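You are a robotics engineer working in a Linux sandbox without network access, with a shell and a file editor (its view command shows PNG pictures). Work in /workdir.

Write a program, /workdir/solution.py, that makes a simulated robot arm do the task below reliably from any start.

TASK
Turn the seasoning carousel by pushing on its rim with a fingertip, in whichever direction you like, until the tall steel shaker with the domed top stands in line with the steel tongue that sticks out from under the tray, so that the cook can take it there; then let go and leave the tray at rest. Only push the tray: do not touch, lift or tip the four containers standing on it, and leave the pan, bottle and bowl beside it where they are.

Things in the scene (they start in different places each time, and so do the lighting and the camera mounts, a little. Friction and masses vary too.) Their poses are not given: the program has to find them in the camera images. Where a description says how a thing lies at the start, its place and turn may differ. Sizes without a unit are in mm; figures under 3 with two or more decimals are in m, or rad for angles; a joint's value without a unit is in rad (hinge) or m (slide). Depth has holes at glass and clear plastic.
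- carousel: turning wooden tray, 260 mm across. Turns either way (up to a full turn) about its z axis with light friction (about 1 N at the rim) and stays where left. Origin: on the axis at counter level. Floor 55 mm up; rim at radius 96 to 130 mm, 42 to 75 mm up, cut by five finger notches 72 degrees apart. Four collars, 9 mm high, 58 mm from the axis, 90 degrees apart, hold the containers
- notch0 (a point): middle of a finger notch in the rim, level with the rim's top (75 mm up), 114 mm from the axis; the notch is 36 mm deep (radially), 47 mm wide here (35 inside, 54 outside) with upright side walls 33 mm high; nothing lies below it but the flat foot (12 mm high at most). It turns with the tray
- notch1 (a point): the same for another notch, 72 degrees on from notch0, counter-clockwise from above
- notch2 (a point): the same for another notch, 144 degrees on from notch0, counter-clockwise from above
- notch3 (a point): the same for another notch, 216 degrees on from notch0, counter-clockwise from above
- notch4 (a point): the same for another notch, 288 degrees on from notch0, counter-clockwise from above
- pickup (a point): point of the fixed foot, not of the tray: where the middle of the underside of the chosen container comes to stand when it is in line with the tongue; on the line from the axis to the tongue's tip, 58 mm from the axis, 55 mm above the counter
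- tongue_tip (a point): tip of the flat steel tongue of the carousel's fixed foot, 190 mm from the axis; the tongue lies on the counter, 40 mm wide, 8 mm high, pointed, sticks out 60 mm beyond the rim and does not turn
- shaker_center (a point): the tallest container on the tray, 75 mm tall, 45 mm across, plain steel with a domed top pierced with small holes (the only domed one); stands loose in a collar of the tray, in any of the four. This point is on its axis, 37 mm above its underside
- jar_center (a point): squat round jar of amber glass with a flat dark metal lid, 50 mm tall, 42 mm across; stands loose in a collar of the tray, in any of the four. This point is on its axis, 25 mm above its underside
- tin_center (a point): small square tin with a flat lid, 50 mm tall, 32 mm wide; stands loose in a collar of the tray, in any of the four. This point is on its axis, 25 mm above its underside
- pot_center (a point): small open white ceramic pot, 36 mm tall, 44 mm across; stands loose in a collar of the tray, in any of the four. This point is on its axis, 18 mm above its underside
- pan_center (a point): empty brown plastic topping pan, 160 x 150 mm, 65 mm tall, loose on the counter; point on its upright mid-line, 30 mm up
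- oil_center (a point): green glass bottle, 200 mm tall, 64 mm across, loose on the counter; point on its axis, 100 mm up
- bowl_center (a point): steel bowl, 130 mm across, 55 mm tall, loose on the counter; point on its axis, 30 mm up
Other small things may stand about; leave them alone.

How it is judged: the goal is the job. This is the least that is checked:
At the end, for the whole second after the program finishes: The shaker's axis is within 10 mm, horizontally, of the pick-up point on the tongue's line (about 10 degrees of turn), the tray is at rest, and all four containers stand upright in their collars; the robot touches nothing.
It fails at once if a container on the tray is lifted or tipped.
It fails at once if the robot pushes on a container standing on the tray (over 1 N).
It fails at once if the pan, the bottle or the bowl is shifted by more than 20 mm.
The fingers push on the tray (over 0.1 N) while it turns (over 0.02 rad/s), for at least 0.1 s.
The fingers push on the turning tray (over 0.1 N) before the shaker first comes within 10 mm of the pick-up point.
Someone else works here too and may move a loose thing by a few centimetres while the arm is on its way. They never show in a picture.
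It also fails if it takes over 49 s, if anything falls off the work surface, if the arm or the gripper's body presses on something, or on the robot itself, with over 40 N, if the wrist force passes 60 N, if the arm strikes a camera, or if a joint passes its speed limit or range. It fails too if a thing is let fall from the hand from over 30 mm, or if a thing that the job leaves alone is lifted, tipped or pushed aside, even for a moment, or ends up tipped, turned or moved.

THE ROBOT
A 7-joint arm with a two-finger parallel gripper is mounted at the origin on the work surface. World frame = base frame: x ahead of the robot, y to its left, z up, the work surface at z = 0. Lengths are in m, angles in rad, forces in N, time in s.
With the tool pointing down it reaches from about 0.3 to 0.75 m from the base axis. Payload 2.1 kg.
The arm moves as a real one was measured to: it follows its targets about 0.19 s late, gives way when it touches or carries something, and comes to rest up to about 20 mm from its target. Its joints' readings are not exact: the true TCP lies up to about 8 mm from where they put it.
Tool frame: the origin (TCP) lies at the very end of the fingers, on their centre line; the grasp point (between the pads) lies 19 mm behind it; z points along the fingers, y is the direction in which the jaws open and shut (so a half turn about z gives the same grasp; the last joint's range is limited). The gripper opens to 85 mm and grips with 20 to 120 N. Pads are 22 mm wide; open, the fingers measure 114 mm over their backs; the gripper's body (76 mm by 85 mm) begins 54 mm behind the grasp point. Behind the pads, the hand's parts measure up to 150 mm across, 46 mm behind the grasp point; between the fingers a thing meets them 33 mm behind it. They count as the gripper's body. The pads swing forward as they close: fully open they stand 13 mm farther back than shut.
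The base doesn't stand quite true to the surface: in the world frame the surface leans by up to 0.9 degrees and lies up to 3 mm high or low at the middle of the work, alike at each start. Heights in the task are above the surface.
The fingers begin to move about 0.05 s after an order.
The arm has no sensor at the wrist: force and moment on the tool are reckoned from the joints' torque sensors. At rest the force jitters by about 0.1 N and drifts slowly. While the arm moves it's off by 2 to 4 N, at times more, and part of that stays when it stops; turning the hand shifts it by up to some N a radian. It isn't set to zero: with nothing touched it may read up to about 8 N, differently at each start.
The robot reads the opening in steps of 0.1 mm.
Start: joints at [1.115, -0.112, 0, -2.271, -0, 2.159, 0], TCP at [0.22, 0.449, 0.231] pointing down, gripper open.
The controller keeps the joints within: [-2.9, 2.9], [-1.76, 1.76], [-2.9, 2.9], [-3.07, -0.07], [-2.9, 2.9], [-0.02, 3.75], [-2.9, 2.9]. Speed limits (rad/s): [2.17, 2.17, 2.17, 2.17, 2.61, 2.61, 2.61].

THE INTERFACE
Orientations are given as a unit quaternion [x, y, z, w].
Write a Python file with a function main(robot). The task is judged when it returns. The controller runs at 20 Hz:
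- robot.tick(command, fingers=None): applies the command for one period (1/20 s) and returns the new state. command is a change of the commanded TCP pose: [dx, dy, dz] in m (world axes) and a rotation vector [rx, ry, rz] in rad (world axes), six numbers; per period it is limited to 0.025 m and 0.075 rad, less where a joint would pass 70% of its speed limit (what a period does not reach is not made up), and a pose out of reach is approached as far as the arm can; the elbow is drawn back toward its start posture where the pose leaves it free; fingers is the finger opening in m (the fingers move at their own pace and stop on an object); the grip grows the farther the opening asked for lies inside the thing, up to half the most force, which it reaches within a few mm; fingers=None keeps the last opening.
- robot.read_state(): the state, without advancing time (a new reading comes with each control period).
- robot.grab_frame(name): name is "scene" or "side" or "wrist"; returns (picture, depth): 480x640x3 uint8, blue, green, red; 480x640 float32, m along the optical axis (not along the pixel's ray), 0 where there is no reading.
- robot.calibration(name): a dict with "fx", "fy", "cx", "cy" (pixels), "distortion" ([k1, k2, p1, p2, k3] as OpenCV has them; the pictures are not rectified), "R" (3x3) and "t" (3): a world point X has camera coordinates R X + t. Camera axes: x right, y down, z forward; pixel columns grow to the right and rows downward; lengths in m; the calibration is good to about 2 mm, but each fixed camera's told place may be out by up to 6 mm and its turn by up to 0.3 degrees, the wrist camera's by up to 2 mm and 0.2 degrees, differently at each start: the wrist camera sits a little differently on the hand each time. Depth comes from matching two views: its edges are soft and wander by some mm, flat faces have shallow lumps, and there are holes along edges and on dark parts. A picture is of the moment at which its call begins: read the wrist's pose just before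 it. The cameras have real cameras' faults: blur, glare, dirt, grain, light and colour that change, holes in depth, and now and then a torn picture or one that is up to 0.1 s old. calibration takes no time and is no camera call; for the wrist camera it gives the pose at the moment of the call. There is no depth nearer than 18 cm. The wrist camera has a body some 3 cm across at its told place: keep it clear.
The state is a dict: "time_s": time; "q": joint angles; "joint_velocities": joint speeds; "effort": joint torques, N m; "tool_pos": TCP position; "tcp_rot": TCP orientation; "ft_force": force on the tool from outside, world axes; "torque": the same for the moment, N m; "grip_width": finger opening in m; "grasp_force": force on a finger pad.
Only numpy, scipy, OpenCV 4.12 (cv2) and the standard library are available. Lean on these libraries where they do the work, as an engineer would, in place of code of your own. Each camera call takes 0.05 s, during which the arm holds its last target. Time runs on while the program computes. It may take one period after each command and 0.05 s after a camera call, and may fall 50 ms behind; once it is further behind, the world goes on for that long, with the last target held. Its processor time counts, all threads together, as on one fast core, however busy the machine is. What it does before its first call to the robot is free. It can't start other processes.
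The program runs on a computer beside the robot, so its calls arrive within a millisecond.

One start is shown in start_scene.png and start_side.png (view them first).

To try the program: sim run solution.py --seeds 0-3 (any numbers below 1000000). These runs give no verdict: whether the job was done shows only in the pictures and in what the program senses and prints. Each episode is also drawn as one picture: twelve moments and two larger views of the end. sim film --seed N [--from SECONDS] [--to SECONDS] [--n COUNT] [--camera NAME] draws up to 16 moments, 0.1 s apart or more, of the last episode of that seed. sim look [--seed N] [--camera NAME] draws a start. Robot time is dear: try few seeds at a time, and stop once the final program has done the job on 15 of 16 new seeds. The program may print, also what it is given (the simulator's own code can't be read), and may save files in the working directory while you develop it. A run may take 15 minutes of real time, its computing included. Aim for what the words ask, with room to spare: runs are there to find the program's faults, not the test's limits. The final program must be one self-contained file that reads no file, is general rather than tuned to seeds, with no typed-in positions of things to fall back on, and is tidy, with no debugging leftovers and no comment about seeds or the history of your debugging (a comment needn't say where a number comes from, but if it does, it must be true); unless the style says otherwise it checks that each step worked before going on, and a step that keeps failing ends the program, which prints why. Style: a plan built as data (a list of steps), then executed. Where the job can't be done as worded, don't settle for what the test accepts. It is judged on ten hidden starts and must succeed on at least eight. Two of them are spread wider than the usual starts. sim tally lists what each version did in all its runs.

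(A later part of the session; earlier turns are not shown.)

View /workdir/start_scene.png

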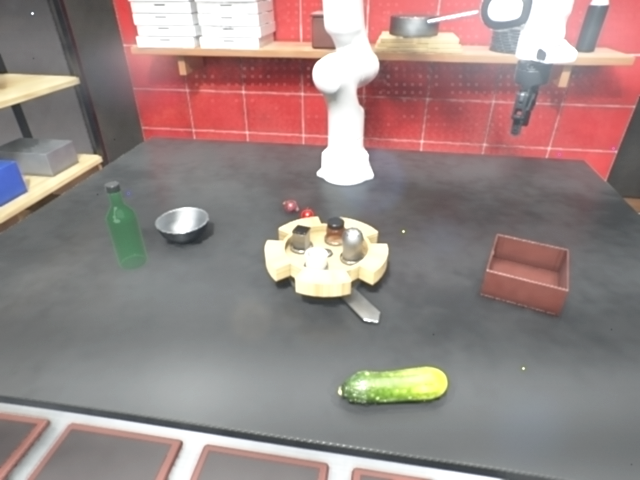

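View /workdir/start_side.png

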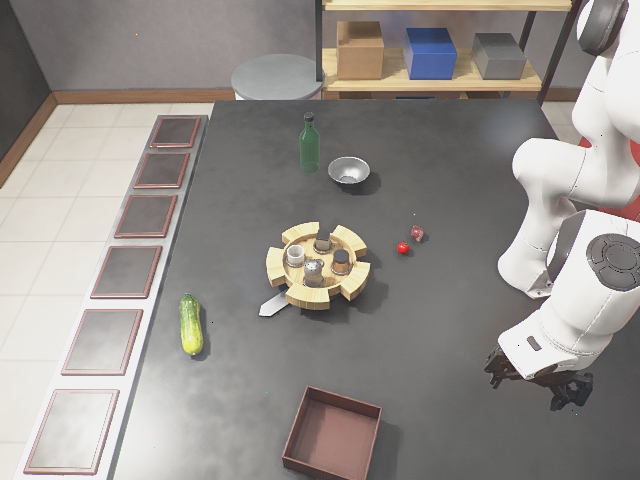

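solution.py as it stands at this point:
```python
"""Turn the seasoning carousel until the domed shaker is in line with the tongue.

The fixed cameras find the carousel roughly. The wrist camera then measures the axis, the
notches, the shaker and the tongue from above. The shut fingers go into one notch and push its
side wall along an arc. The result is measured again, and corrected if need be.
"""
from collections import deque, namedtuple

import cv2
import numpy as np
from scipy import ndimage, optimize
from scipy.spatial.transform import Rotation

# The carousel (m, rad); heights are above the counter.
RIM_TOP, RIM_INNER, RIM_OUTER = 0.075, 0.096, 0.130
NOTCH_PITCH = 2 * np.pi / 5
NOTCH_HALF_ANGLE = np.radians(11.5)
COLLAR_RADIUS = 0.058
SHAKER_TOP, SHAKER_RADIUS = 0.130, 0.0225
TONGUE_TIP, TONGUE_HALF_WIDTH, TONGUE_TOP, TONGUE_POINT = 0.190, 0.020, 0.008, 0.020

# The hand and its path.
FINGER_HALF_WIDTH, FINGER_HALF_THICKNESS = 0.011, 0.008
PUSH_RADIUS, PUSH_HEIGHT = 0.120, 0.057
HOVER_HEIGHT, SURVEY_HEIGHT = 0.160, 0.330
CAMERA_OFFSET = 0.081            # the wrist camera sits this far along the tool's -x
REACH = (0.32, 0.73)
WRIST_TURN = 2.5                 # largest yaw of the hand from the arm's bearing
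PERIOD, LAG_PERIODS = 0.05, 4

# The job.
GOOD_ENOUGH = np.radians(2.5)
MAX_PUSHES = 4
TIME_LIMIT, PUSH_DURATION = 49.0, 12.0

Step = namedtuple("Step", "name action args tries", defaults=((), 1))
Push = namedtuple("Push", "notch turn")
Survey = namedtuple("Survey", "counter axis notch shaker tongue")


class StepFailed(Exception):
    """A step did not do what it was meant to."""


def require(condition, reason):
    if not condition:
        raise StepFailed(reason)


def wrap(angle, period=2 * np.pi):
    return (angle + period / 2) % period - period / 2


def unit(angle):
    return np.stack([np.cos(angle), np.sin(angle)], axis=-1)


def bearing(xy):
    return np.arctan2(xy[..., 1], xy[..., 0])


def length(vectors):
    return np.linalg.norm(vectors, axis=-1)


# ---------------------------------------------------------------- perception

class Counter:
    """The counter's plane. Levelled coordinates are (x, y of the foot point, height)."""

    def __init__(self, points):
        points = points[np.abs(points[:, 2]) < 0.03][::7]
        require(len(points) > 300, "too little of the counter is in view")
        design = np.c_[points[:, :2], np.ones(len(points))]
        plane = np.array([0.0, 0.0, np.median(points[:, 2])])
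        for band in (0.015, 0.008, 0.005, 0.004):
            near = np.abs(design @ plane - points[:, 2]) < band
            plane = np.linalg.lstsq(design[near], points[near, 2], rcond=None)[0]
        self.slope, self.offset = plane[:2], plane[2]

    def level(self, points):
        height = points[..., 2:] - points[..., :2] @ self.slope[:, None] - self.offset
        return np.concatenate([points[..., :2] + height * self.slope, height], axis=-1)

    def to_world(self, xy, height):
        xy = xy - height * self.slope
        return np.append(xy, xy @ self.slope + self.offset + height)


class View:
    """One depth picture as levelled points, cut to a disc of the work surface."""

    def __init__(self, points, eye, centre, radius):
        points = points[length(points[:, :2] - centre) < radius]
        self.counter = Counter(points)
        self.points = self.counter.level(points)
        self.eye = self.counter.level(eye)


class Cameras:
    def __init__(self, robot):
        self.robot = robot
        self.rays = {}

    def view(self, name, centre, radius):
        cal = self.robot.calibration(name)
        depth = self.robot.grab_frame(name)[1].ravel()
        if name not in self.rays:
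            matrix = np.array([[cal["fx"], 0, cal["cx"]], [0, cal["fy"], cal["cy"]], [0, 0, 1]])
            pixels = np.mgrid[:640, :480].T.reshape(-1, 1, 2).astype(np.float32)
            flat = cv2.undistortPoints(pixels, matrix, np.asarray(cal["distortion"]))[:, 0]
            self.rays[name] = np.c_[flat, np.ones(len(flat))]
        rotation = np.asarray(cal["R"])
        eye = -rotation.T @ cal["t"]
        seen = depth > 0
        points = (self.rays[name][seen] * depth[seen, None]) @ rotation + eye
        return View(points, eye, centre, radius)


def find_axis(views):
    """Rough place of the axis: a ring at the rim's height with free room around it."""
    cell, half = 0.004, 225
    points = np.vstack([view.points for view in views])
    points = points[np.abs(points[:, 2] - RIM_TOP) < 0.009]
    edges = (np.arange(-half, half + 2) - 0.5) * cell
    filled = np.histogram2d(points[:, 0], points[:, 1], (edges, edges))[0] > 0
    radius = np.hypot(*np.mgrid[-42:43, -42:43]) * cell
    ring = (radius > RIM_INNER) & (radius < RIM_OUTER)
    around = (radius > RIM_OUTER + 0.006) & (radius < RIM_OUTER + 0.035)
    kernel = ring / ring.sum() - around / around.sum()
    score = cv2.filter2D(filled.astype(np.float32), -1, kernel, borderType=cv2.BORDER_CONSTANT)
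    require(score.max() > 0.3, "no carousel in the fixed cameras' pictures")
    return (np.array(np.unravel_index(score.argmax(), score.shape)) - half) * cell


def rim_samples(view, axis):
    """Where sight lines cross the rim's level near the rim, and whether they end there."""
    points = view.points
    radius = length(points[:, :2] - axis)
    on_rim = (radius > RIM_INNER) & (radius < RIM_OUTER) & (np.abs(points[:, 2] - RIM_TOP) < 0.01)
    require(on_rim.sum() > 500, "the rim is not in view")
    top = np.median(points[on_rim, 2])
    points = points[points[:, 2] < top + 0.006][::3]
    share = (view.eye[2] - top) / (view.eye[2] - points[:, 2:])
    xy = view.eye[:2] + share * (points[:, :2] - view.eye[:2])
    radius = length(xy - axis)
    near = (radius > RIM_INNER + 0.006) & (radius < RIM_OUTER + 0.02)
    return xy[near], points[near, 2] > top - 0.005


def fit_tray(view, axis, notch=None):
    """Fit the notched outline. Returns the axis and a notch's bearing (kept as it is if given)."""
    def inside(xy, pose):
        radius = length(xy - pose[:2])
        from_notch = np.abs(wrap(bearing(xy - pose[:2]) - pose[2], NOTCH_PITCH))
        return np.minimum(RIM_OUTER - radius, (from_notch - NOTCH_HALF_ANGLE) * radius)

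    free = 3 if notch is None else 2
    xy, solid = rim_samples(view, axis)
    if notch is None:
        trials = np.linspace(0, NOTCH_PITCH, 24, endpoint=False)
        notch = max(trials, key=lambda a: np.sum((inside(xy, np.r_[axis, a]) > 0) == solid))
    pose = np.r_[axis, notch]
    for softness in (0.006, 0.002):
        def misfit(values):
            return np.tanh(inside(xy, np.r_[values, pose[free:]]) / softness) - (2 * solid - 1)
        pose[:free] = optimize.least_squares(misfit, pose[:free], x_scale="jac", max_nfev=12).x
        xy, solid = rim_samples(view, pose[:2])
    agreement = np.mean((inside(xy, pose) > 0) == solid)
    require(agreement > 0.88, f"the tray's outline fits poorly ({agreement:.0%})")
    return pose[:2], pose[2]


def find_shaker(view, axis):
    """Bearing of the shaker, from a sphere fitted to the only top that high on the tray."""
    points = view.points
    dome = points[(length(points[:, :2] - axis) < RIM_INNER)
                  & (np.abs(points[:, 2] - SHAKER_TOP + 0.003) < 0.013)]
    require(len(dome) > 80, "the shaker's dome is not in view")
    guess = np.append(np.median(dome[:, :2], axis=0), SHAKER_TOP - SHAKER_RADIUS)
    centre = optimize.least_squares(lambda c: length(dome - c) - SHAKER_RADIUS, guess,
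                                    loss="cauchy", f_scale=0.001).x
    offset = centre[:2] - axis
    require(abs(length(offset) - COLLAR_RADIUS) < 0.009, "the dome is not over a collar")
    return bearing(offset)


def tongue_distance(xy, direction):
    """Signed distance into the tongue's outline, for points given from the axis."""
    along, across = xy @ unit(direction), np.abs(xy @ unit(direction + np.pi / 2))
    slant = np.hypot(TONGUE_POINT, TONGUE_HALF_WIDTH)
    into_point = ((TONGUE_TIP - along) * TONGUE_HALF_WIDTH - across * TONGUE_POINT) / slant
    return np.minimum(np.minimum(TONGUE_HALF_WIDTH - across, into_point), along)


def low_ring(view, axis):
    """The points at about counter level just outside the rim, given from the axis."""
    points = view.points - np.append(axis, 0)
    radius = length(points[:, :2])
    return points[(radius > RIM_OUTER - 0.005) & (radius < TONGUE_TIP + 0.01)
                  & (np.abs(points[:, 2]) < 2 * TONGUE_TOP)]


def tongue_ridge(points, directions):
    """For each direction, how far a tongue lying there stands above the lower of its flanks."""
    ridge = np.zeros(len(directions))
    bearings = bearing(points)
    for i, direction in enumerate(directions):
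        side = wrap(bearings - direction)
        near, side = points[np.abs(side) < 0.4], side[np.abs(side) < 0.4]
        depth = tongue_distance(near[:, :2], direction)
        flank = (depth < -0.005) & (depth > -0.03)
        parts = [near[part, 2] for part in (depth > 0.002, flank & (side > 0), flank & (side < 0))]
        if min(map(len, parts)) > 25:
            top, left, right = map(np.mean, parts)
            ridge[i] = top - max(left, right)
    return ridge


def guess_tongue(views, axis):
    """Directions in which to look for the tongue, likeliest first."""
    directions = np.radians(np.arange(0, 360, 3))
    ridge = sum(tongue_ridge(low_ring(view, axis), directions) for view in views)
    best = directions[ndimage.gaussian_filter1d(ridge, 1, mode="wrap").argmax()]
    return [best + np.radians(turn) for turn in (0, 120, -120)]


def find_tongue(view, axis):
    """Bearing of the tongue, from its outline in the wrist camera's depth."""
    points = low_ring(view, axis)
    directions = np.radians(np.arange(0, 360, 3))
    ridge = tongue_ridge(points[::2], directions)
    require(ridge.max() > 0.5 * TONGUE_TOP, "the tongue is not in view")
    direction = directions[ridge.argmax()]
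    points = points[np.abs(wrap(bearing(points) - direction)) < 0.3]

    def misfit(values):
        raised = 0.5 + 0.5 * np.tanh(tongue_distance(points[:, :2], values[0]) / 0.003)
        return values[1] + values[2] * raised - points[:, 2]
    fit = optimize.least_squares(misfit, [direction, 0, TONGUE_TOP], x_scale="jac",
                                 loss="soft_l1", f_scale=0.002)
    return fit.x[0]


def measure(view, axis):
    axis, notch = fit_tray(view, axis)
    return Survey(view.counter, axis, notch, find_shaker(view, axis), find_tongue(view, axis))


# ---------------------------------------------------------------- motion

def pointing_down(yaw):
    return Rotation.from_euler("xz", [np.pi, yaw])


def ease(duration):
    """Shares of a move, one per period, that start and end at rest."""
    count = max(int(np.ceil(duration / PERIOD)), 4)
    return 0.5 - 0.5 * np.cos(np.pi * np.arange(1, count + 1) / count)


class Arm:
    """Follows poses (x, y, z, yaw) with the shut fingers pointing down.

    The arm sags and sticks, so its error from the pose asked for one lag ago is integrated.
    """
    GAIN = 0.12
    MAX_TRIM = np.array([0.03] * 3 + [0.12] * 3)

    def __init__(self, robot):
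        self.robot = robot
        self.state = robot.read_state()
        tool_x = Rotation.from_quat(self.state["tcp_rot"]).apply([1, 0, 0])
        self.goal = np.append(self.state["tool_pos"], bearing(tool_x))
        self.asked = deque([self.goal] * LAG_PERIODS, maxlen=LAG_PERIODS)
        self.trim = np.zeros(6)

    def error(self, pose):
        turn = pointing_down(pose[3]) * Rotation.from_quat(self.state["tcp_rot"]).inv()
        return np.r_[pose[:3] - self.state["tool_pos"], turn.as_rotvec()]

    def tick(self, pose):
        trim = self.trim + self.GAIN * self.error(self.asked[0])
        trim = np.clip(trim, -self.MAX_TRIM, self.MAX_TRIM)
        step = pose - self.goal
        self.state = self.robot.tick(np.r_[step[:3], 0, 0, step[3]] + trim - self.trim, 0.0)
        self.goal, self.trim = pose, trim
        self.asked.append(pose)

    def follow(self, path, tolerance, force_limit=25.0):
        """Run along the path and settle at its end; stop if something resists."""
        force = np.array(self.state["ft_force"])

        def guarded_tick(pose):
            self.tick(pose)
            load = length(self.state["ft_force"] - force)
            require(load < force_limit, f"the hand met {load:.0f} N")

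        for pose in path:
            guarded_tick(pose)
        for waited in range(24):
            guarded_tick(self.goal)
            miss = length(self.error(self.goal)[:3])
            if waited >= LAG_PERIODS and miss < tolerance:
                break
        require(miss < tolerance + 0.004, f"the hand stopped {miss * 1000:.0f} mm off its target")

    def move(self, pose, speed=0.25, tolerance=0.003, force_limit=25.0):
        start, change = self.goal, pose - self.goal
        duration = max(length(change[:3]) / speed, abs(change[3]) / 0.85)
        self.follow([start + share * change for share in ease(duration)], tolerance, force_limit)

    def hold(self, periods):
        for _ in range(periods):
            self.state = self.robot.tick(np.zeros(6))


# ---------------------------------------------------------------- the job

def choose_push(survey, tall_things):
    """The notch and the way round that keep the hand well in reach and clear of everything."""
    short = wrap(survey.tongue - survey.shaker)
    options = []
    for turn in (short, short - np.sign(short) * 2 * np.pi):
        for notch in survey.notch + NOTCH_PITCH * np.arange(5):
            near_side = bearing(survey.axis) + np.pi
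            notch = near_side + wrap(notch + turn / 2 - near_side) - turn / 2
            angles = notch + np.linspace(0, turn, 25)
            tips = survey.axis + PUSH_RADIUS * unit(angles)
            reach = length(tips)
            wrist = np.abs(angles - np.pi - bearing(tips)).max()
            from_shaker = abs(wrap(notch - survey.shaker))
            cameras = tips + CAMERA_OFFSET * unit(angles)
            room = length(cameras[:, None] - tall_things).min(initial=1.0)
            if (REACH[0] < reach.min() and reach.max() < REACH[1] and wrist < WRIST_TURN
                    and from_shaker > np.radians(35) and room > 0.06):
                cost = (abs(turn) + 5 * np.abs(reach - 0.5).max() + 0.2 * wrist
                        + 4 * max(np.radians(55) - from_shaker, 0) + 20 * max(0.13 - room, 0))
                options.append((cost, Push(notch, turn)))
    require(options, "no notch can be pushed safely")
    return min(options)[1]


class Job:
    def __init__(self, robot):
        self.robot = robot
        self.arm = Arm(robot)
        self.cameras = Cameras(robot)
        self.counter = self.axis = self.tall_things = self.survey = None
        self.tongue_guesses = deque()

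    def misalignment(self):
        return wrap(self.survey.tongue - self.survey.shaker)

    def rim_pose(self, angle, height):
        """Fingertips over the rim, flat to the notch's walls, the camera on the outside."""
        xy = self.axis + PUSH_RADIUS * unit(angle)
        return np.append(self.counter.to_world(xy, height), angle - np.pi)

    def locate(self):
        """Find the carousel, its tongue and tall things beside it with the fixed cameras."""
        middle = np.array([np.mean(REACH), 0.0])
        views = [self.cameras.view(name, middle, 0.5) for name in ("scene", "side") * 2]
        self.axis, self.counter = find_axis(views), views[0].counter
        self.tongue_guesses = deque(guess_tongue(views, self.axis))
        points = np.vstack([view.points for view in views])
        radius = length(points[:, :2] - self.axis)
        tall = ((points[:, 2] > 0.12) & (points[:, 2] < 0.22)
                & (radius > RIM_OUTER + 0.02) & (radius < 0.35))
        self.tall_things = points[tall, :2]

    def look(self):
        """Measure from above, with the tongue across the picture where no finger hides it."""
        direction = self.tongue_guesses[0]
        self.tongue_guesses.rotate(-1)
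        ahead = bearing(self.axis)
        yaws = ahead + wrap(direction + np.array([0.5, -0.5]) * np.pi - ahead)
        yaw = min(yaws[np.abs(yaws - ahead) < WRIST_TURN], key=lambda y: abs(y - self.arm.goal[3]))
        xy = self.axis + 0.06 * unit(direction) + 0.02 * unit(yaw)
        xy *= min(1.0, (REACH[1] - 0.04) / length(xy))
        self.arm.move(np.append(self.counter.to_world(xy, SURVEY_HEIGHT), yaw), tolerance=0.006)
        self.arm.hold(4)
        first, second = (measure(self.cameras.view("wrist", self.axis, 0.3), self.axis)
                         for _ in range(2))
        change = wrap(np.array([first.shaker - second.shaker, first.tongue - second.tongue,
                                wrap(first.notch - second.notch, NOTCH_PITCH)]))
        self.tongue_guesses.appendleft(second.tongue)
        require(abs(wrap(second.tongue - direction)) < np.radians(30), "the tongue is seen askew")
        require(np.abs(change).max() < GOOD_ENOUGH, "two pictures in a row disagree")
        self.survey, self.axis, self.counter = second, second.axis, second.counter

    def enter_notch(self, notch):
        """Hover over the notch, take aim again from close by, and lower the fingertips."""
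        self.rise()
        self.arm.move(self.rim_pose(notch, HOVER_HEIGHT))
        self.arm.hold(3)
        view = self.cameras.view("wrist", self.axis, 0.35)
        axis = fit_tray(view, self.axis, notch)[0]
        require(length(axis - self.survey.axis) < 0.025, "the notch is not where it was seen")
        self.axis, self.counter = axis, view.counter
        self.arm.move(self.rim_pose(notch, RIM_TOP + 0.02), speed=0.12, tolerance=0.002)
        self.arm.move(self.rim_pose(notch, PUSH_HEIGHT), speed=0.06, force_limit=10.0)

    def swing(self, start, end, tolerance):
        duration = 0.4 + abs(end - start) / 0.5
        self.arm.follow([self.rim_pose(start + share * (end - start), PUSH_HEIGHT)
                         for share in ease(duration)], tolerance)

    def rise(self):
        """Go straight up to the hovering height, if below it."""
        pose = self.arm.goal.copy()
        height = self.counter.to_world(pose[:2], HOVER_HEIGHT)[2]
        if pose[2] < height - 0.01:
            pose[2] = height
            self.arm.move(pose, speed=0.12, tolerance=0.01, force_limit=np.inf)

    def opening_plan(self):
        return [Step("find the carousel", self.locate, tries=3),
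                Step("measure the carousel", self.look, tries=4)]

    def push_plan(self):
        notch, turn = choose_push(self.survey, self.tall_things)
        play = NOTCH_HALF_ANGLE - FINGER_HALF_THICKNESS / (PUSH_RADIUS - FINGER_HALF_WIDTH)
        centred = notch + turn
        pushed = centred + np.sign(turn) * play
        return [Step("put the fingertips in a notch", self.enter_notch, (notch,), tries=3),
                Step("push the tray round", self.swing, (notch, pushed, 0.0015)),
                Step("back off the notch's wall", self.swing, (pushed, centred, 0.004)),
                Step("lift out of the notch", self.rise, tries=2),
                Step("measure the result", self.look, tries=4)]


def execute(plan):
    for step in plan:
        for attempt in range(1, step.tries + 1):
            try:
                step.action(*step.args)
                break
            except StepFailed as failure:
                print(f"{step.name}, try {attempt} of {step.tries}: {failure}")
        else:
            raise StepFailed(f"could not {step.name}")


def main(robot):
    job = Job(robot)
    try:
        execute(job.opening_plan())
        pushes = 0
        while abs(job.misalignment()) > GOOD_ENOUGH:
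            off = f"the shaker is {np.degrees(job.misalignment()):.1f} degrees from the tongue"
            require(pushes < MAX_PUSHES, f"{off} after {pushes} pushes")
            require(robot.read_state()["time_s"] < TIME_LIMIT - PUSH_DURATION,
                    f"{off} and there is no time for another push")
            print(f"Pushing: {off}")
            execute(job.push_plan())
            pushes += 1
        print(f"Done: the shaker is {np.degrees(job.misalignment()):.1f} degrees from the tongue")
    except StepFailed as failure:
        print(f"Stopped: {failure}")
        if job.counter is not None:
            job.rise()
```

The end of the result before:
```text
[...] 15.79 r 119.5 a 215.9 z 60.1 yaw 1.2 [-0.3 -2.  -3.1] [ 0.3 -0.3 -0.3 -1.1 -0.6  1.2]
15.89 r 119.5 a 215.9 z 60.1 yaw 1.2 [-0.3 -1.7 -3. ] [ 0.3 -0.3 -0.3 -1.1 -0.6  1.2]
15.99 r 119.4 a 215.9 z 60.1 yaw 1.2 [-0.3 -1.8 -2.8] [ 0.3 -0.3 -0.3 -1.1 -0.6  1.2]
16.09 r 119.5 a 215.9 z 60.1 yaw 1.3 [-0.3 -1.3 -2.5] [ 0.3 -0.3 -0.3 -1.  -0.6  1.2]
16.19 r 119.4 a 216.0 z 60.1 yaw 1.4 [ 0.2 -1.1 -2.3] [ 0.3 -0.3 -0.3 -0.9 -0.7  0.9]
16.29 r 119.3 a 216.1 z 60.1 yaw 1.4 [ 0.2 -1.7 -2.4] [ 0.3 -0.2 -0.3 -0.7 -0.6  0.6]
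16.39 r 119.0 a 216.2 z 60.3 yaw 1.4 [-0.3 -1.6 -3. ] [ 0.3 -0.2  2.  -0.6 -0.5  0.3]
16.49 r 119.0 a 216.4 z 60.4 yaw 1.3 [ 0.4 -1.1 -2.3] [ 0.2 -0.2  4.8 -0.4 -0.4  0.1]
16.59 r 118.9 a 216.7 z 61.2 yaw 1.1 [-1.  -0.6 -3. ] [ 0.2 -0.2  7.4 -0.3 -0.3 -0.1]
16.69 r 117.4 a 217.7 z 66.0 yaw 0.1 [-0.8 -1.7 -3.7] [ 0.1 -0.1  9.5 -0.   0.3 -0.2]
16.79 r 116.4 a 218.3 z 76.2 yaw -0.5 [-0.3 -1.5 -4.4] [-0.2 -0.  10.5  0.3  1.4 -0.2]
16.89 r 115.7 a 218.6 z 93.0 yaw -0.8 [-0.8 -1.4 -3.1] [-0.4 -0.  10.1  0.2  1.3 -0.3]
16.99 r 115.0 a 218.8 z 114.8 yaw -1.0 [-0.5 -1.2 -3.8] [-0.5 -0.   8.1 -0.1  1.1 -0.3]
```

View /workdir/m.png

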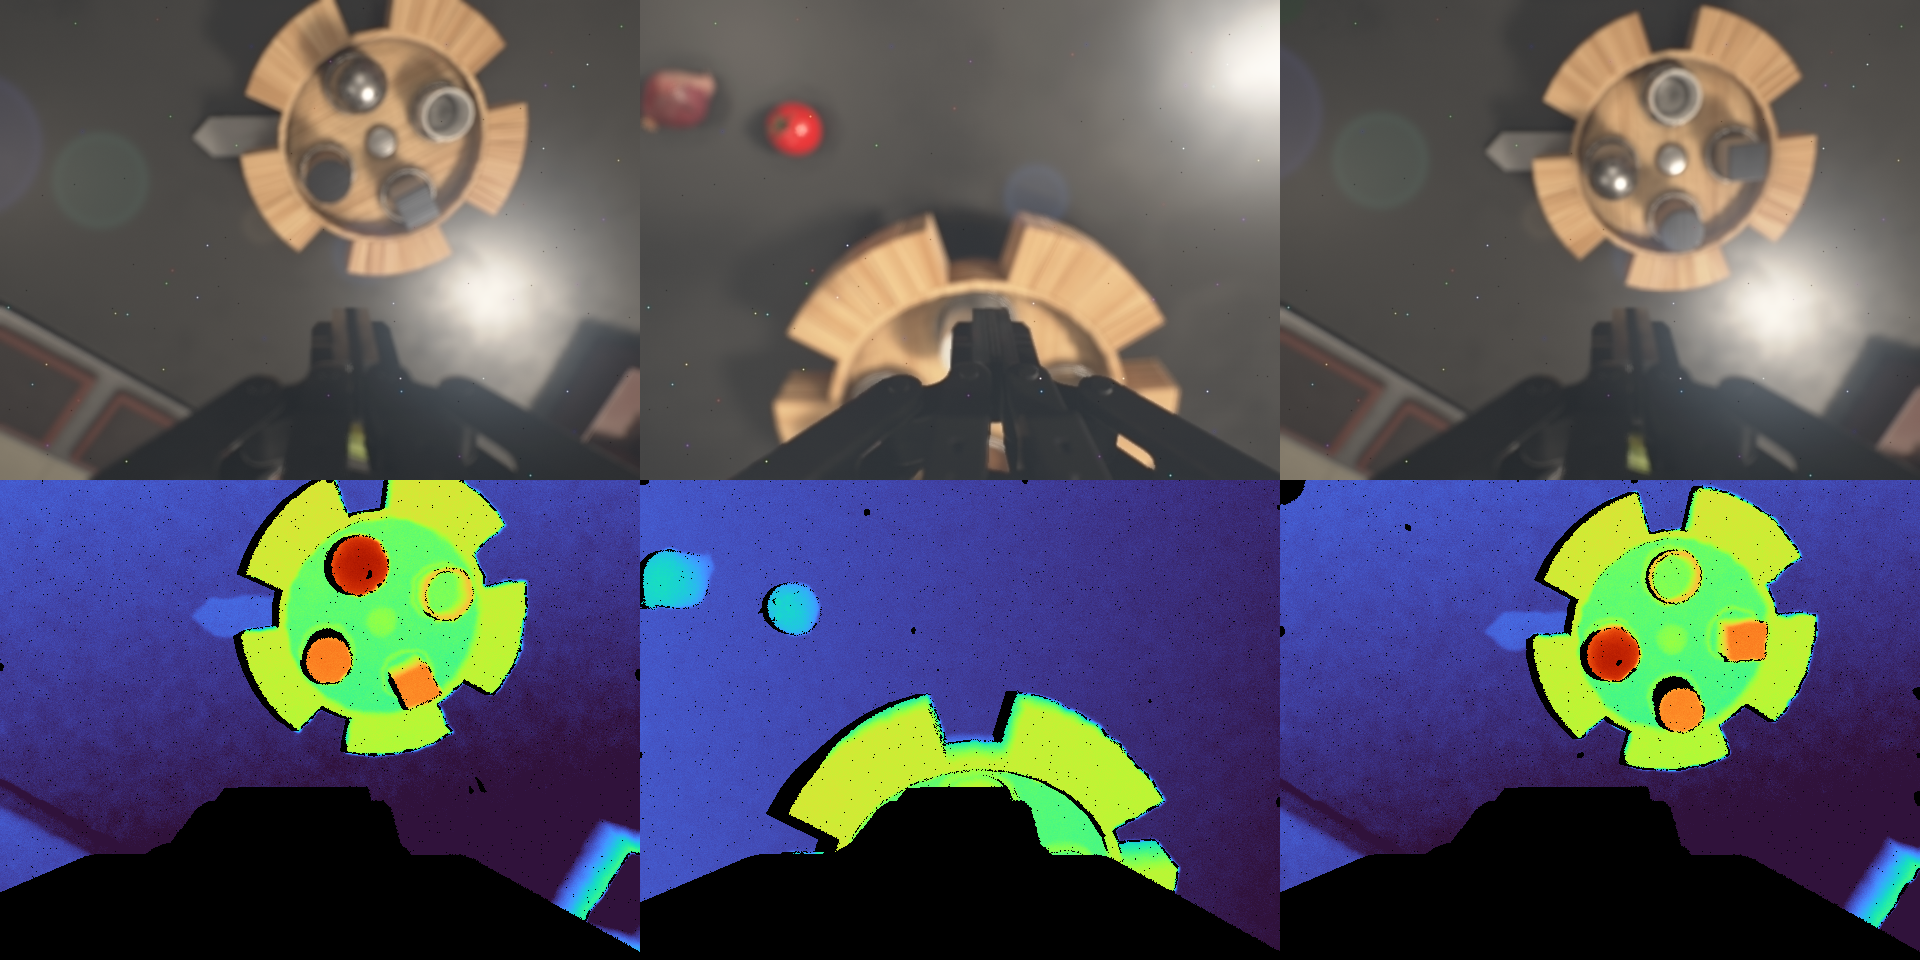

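```bash
cd /workdir; cat > t4.py <<'E'
import pickle,glob,numpy as np
from scipy import signal
np.set_printoptions(precision=3,suppress=True,linewidth=200)
D=[]
for p in glob.glob('rec/*')[:4]:
    L=pickle.load(open(p,'rb'))['log']; t=np.array([s['time_s'] for s,c in L]); P=np.array([s['tool_pos'] for s,c in L]); C=np.cumsum([c[:3] for s,c in L],0)
    print(np.percentile(np.diff(t),[5,50,90,99]))
    D.append((P-P[0],C))
res=[]
for d in range(0,5):
  for a in np.arange(0.2,1.01,0.05):
    for b in np.arange(a,1.01,0.05):
      e=[]
      for P,C in D:
        y=signal.lfilter([0]*d+[a*b],np.convolve([1,a-1],[1,b-1]),C,axis=0); r=P-y; e.append(r[6:]-r[:-6])
      res.append((np.vstack(e).std()*1000,d,a,b))
res.sort(); print(np.array(res[:8]))
_,d,a,b=res[0]
P,C=D[0]; y=signal.lfilter([0]*d+[a*b],np.convolve([1,a-1],[1,b-1]),C,axis=0); print(np.c_[P,(P-y)][::8]*1000)
E
python3 t4.py
```

```text
[0.05 0.05 0.05 0.05]
[0.05 0.05 0.05 0.05]
[[3.008 4.    0.85  0.9  ]
 [3.009 4.    0.8   1.   ]
 [3.01  4.    0.85  0.95 ]
 [3.01  4.    0.8   0.95 ]
 [3.01  4.    0.9   0.9  ]
 [3.014 4.    0.75  1.   ]
 [3.017 4.    0.85  0.85 ]
 [3.019 4.    0.85  1.   ]]
[[   0.       0.       0.       0.       0.       0.   ]
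 [  10.594   -6.529   -0.034    3.089    4.029   -2.068]
 [  68.91   -76.883   13.226   16.56     3.368   -3.281]
 [ 140.685 -200.927   41.54    19.29    -6.102    1.457]
 [ 214.146 -325.133   61.515    6.651  -10.343    0.213]
 [ 298.546 -433.459   85.859   -0.678  -11.049    2.99 ]
 [ 360.721 -502.251   93.024   -1.449   -6.617   -1.779]
 [ 378.211 -521.162   96.633    2.124   -3.903   -4.907]
 [ 377.753 -515.82   100.625   11.425   -3.289   -3.76 ]
 [ 367.063 -513.716  101.854   10.32    -1.524   -2.006]
 [ 355.529 -510.141   88.813    6.797   -0.39    -5.399]
 [ 294.394 -478.396   17.566   10.373    3.497  -10.568]
 [ 204.714 -442.441  -56.517    4.278    5.816   -8.365]
 [ 184.218 -442.399  -72.128    0.486   -0.396   -2.863]
 [ 194.43  -443.276  -65.547   -3.862   -2.031    0.467]
 [ 202.365 -441.947  -69.085   -1.929   -3.249   -1.191]
 [ 201.544 -440.753  -83.696   -0.952   -2.771    0.942]
 [ 197.678 -440.626 -142.879   -1.797   -2.471   -1.773]
 [ 200.632 -440.178 -142.695    0.782   -1.517   -4.51 ]
 [ 204.573 -440.626 -133.501    6.253   -1.183   -3.944]
 [ 199.404 -440.929 -134.491    6.232   -0.955   -4.973]
 [ 191.874 -441.467 -156.632   -0.09    -0.752    3.45 ]
 [ 191.994 -442.138 -178.939   -5.646   -1.054   -0.635]
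 [ 200.447 -441.879 -174.573   -2.819   -1.042   -1.135]
 [ 201.089 -441.85  -174.219   -0.821   -1.104   -3.723]
 [ 201.14  -443.495 -174.174    2.706   -1.407   -5.847]
 [ 198.006 -454.195 -172.911    8.14     0.431   -6.997]
 [ 189.116 -481.783 -170.087   10.277   -0.924   -6.031]
 [ 183.676 -513.025 -168.771    7.347   -0.226   -4.736]
 [ 186.91  -540.758 -165.894   -1.243    2.866   -0.628]
 [ 206.58  -568.759 -167.138   -3.784    0.108    1.265]
 [ 222.125 -580.409 -170.985   -3.246   -1.344    0.007]
 [ 224.632 -579.061 -171.91    -1.963   -1.117   -1.618]
 [ 224.739 -578.691 -171.958    0.813   -1.95    -3.764]
 [ 224.588 -579.161 -171.99     3.624   -2.803   -5.914]
 [ 224.292 -578.898 -171.12     6.538   -3.959   -7.183]
 [ 213.36  -568.275 -169.375    6.538   -3.396   -6.861]
 [ 208.761 -564.497 -167.618    5.183   -2.831   -4.831]
 [ 208.81  -564.562 -167.6      2.614   -0.83    -2.818]
 [ 209.771 -565.182 -167.159    0.907    0.602   -0.86 ]
 [ 215.594 -566.56  -124.198    5.303    0.644   -7.265]
 [ 212.709 -566.01   -53.526    5.741    1.343   -1.422]
 [ 208.738 -566.023  -59.035    3.676    1.831    0.503]
 [ 223.763 -561.712  -50.612    2.232    2.775    2.132]
 [ 318.484 -535.364   64.557   -2.203    2.746   13.012]
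 [ 379.014 -522.686  103.524   -0.828   -0.641   -1.798]
 [ 379.667 -525.013   97.367   10.549   -1.702   -4.096]
 [ 364.487 -525.172  101.71    10.562   -2.647   -2.154]
 [ 354.112 -526.706   94.408    5.237   -3.866   -5.301]
 [ 287.729 -555.22     0.178   10.19    -8.47   -13.277]
 [ 200.245 -573.152  -76.158    2.704   -4.242   -7.9  ]
 [ 205.28  -570.478  -65.946   -3.2     -2.465   -3.042]
 [ 218.157 -571.722  -62.1     -4.102   -2.153   -0.167]
 [ 223.507 -572.767  -68.292   -0.916   -2.371   -3.097]
 [ 219.861 -570.604 -102.398   -1.232   -1.592    1.844]
 [ 218.685 -570.471 -144.521   -1.562   -1.888   -3.021]
 [ 223.152 -571.683 -137.956    2.599   -2.99    -4.83 ]
 [ 222.119 -571.117 -131.965    4.873   -3.418   -4.651]
 [ 215.988 -569.585 -135.189    2.156   -2.545   -3.338]
 [ 212.349 -569.522 -165.598   -2.588   -1.167    1.983]
 [ 214.967 -570.268 -176.406   -5.616   -0.216   -0.462]
 [ 221.192 -571.854 -172.701   -3.058   -0.785   -2.049]
 [ 221.29  -571.842 -172.653   -0.519   -1.28    -4.045]
 [ 220.113 -568.721 -173.243    5.677   -3.975   -6.355]
 [ 206.581 -553.194 -171.889    8.329   -6.277   -7.168]
 [ 200.43  -548.178 -168.57     7.046   -5.986   -5.091]
 [ 200.44  -548.165 -168.544    5.054   -4.433   -3.14 ]
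 [ 200.403 -548.258 -168.552    2.563   -2.833   -0.895]
 [ 200.378 -548.686 -168.855   -1.93     1.742    1.036]
 [ 209.133 -560.359 -170.209   -3.911    4.19     1.682]
 [ 213.533 -564.171 -171.491   -2.504    4.136   -1.36 ]
 [ 221.086 -566.015 -114.782    6.955    1.018   -6.723]
 [ 214.665 -564.125  -49.594    8.242    0.2      0.878]
 [ 204.046 -561.309  -62.176    1.403    1.542    1.054]
 [ 223.335 -561.77   -51.72     0.563   -1.648    3.291]
 [ 322.166 -531.614   62.082   -2.783    1.376   13.105]
 [ 382.527 -519.216  101.364   -1.044   -0.845   -1.764]
 [ 382.666 -522.315   95.287   10.748   -0.817   -4.185]
 [ 367.063 -522.324   99.815   10.71    -0.484   -2.165]]
```

```bash
cd /workdir; python3 - <<'E'
s=open('solution.py').read()
s=s.replace('PERIOD, LAG_PERIODS = 0.05, 4','PERIOD, LAG_PERIODS = 0.05, 6')
s=s.replace('GAIN = 0.12','GAIN = 0.09')
s=s.replace('self.error(self.asked[0])','self.error((2 * self.asked[1] + self.asked[0]) / 3)')
s=s.replace('+ 0.02 * unit(yaw)','+ 0.005 * unit(yaw)')
open('solution.py','w').write(s)
E
cat solution.py wrap.txt > dev.py; sim run dev.py --seeds 3-6
```

```text
seed 3: ran (23.62 s, 0.77 s of it while the program computed)
  peaks (forces smoothed over 0.04 s; joint_speed as a share of its limit): {'wrist_N': 2.19, 'joint_speed': 0.52}
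  printed:
      [0.4] locate [0.528 0.02 ] 
      [3.7] look [0.5277 0.0083] [  12.  -132.2   18.7]
    Pushing: the shaker is 150.9 degrees from the tongue
      [11.2] enter_notch [0.5256 0.0115] 
      [17.5] swing [0.5256 0.0115] (array([ 84. , 242.1]), array([ 0.2, -0.4,  1.4,  0.8, -2.7,  3.9]))
      [18.6] swing [0.5256 0.0115] (array([242.1, 234.8]), array([-2.9, -0.4,  1.7, -8. , -9.6, -8.7]))
      [22.3] look [0.5278 0.0081] [19.2 19.1 19. ]
    Done: the shaker is -0.1 degrees from the tongue
    rec/14389_7120.pk
seed 4: ran (31.25 s, 0.95 s of it while the program computed)
  peaks (forces smoothed over 0.04 s; joint_speed as a share of its limit): {'wrist_N': 2.21, 'joint_speed': 0.59}
  printed:
      [0.3] locate [ 0.572 -0.068] 
      [4.0] look [ 0.5677 -0.0797] [  11.2 -115.8  -56.9]
    Pushing: the shaker is 58.9 degrees from the tongue
      [9.9] enter_notch [ 0.5673 -0.0757] 
      [13.0] swing [ 0.5673 -0.0757] (array([155.2, 221.4]), array([ 0.1, -0.8,  0.6, -1.9, -1. , 10.9]))
      [14.2] swing [ 0.5673 -0.0757] (array([221.4, 214.1]), array([ -1.9,   1.7,   2.8,  -6.5, -11.4,  -6.2]))
      [18.1] look [ 0.5681 -0.0801] [ -0.  -54.2 -57.1]
    Pushing: the shaker is -2.9 degrees from the tongue
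      [23.1] enter_notch [ 0.5686 -0.0753] 
      [24.7] swing [ 0.5686 -0.0753] (array([216. , 205.8]), array([-1.3,  0.4,  0.3, -3.7,  4.2,  1.4]))
      [26.1] swing [ 0.5686 -0.0753] (array([205.8, 213.1]), array([ 0.5, -1.7, -3.4,  3.1, 15.4,  4. ]))
      [29.9] look [ 0.568  -0.0798] [ 67.5 -59.  -56.9]
    Done: the shaker is 2.1 degrees from the tongue
    rec/14398_7122.pk
seed 5: ran (23.17 s, 0.67 s of it while the program computed)
  peaks (forces smoothed over 0.04 s; joint_speed as a share of its limit): {'wrist_N': 1.89, 'joint_speed': 0.55}
  printed:
      [0.3] locate [0.508 0.168] 
      [3.3] look [0.5096 0.1525] [  15.7 -128.7   21.9]
    Pushing: the shaker is 150.7 degrees from the tongue
      [10.7] enter_notch [0.5076 0.1595] 
      [17.0] swing [0.5076 0.1595] (array([ 87.7, 245.6]), array([-0.2, -0.8,  0.9, -1. , -0.7,  5.3]))
      [18.2] swing [0.5076 0.1595] (array([245.6, 238.3]), array([ -2.6,  -0.2,   2.7,  -2.8, -11.3,  -7.1]))
      [21.9] look [0.5101 0.1526] [23.4 23.6 21.9]
    Done: the shaker is -1.7 degrees from the tongue
    rec/14387_7119.pk
seed 6: ran (32.82 s, 1.07 s of it while the program computed)
  peaks (forces smoothed over 0.04 s; joint_speed as a share of its limit): {'wrist_N': 2.07, 'joint_speed': 0.55}
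  printed:
      [0.4] locate [ 0.552 -0.048] 
      [4.0] look [ 0.5467 -0.0637] [ 55.5 -72.  -18.5]
    Pushing: the shaker is 53.6 degrees from the tongue
      [9.9] enter_notch [ 0.5461 -0.0603] 
      [13.7] swing [ 0.5461 -0.0603] (array([127.5, 188.3]), array([ 3.1, -0.2, -1.3, -2.5,  1.7, -0.8]))
      [14.7] swing [ 0.5461 -0.0603] (array([188.3, 181. ]), array([ -1.4,   3.1,  -0.2,   1.3,  -0.5, -12.1]))
      [18.5] look [ 0.5472 -0.0638] [ 39.9 -14.3 -18.2]
    Pushing: the shaker is -4.0 degrees from the tongue
      [24.8] enter_notch [ 0.5459 -0.0599] 
      [26.8] swing [ 0.5459 -0.0599] (array([111.9, 100.7]), array([-1.4, -0.1,  0.9,  0.4,  2.7, -0.2]))
      [27.9] swing [ 0.5459 -0.0599] (array([100.7, 108. ]), array([ -1.8,  -2.2,   1.9,   2.3, -12.9,  10.6]))
      [31.5] look [ 0.5437 -0.0645] [ 32.7 -21.  -18.8]
    Done: the shaker is 2.2 degrees from the tongue
    rec/14404_7124.pk
seed 3 drawn, picture: /workdir/pics/film_15_3.png
seed 4 drawn, picture: /workdir/pics/film_15_4.png
seed 5 drawn, picture: /workdir/pics/film_15_5.png
seed 6 drawn, picture: /workdir/pics/film_15_6.png
4 run
```

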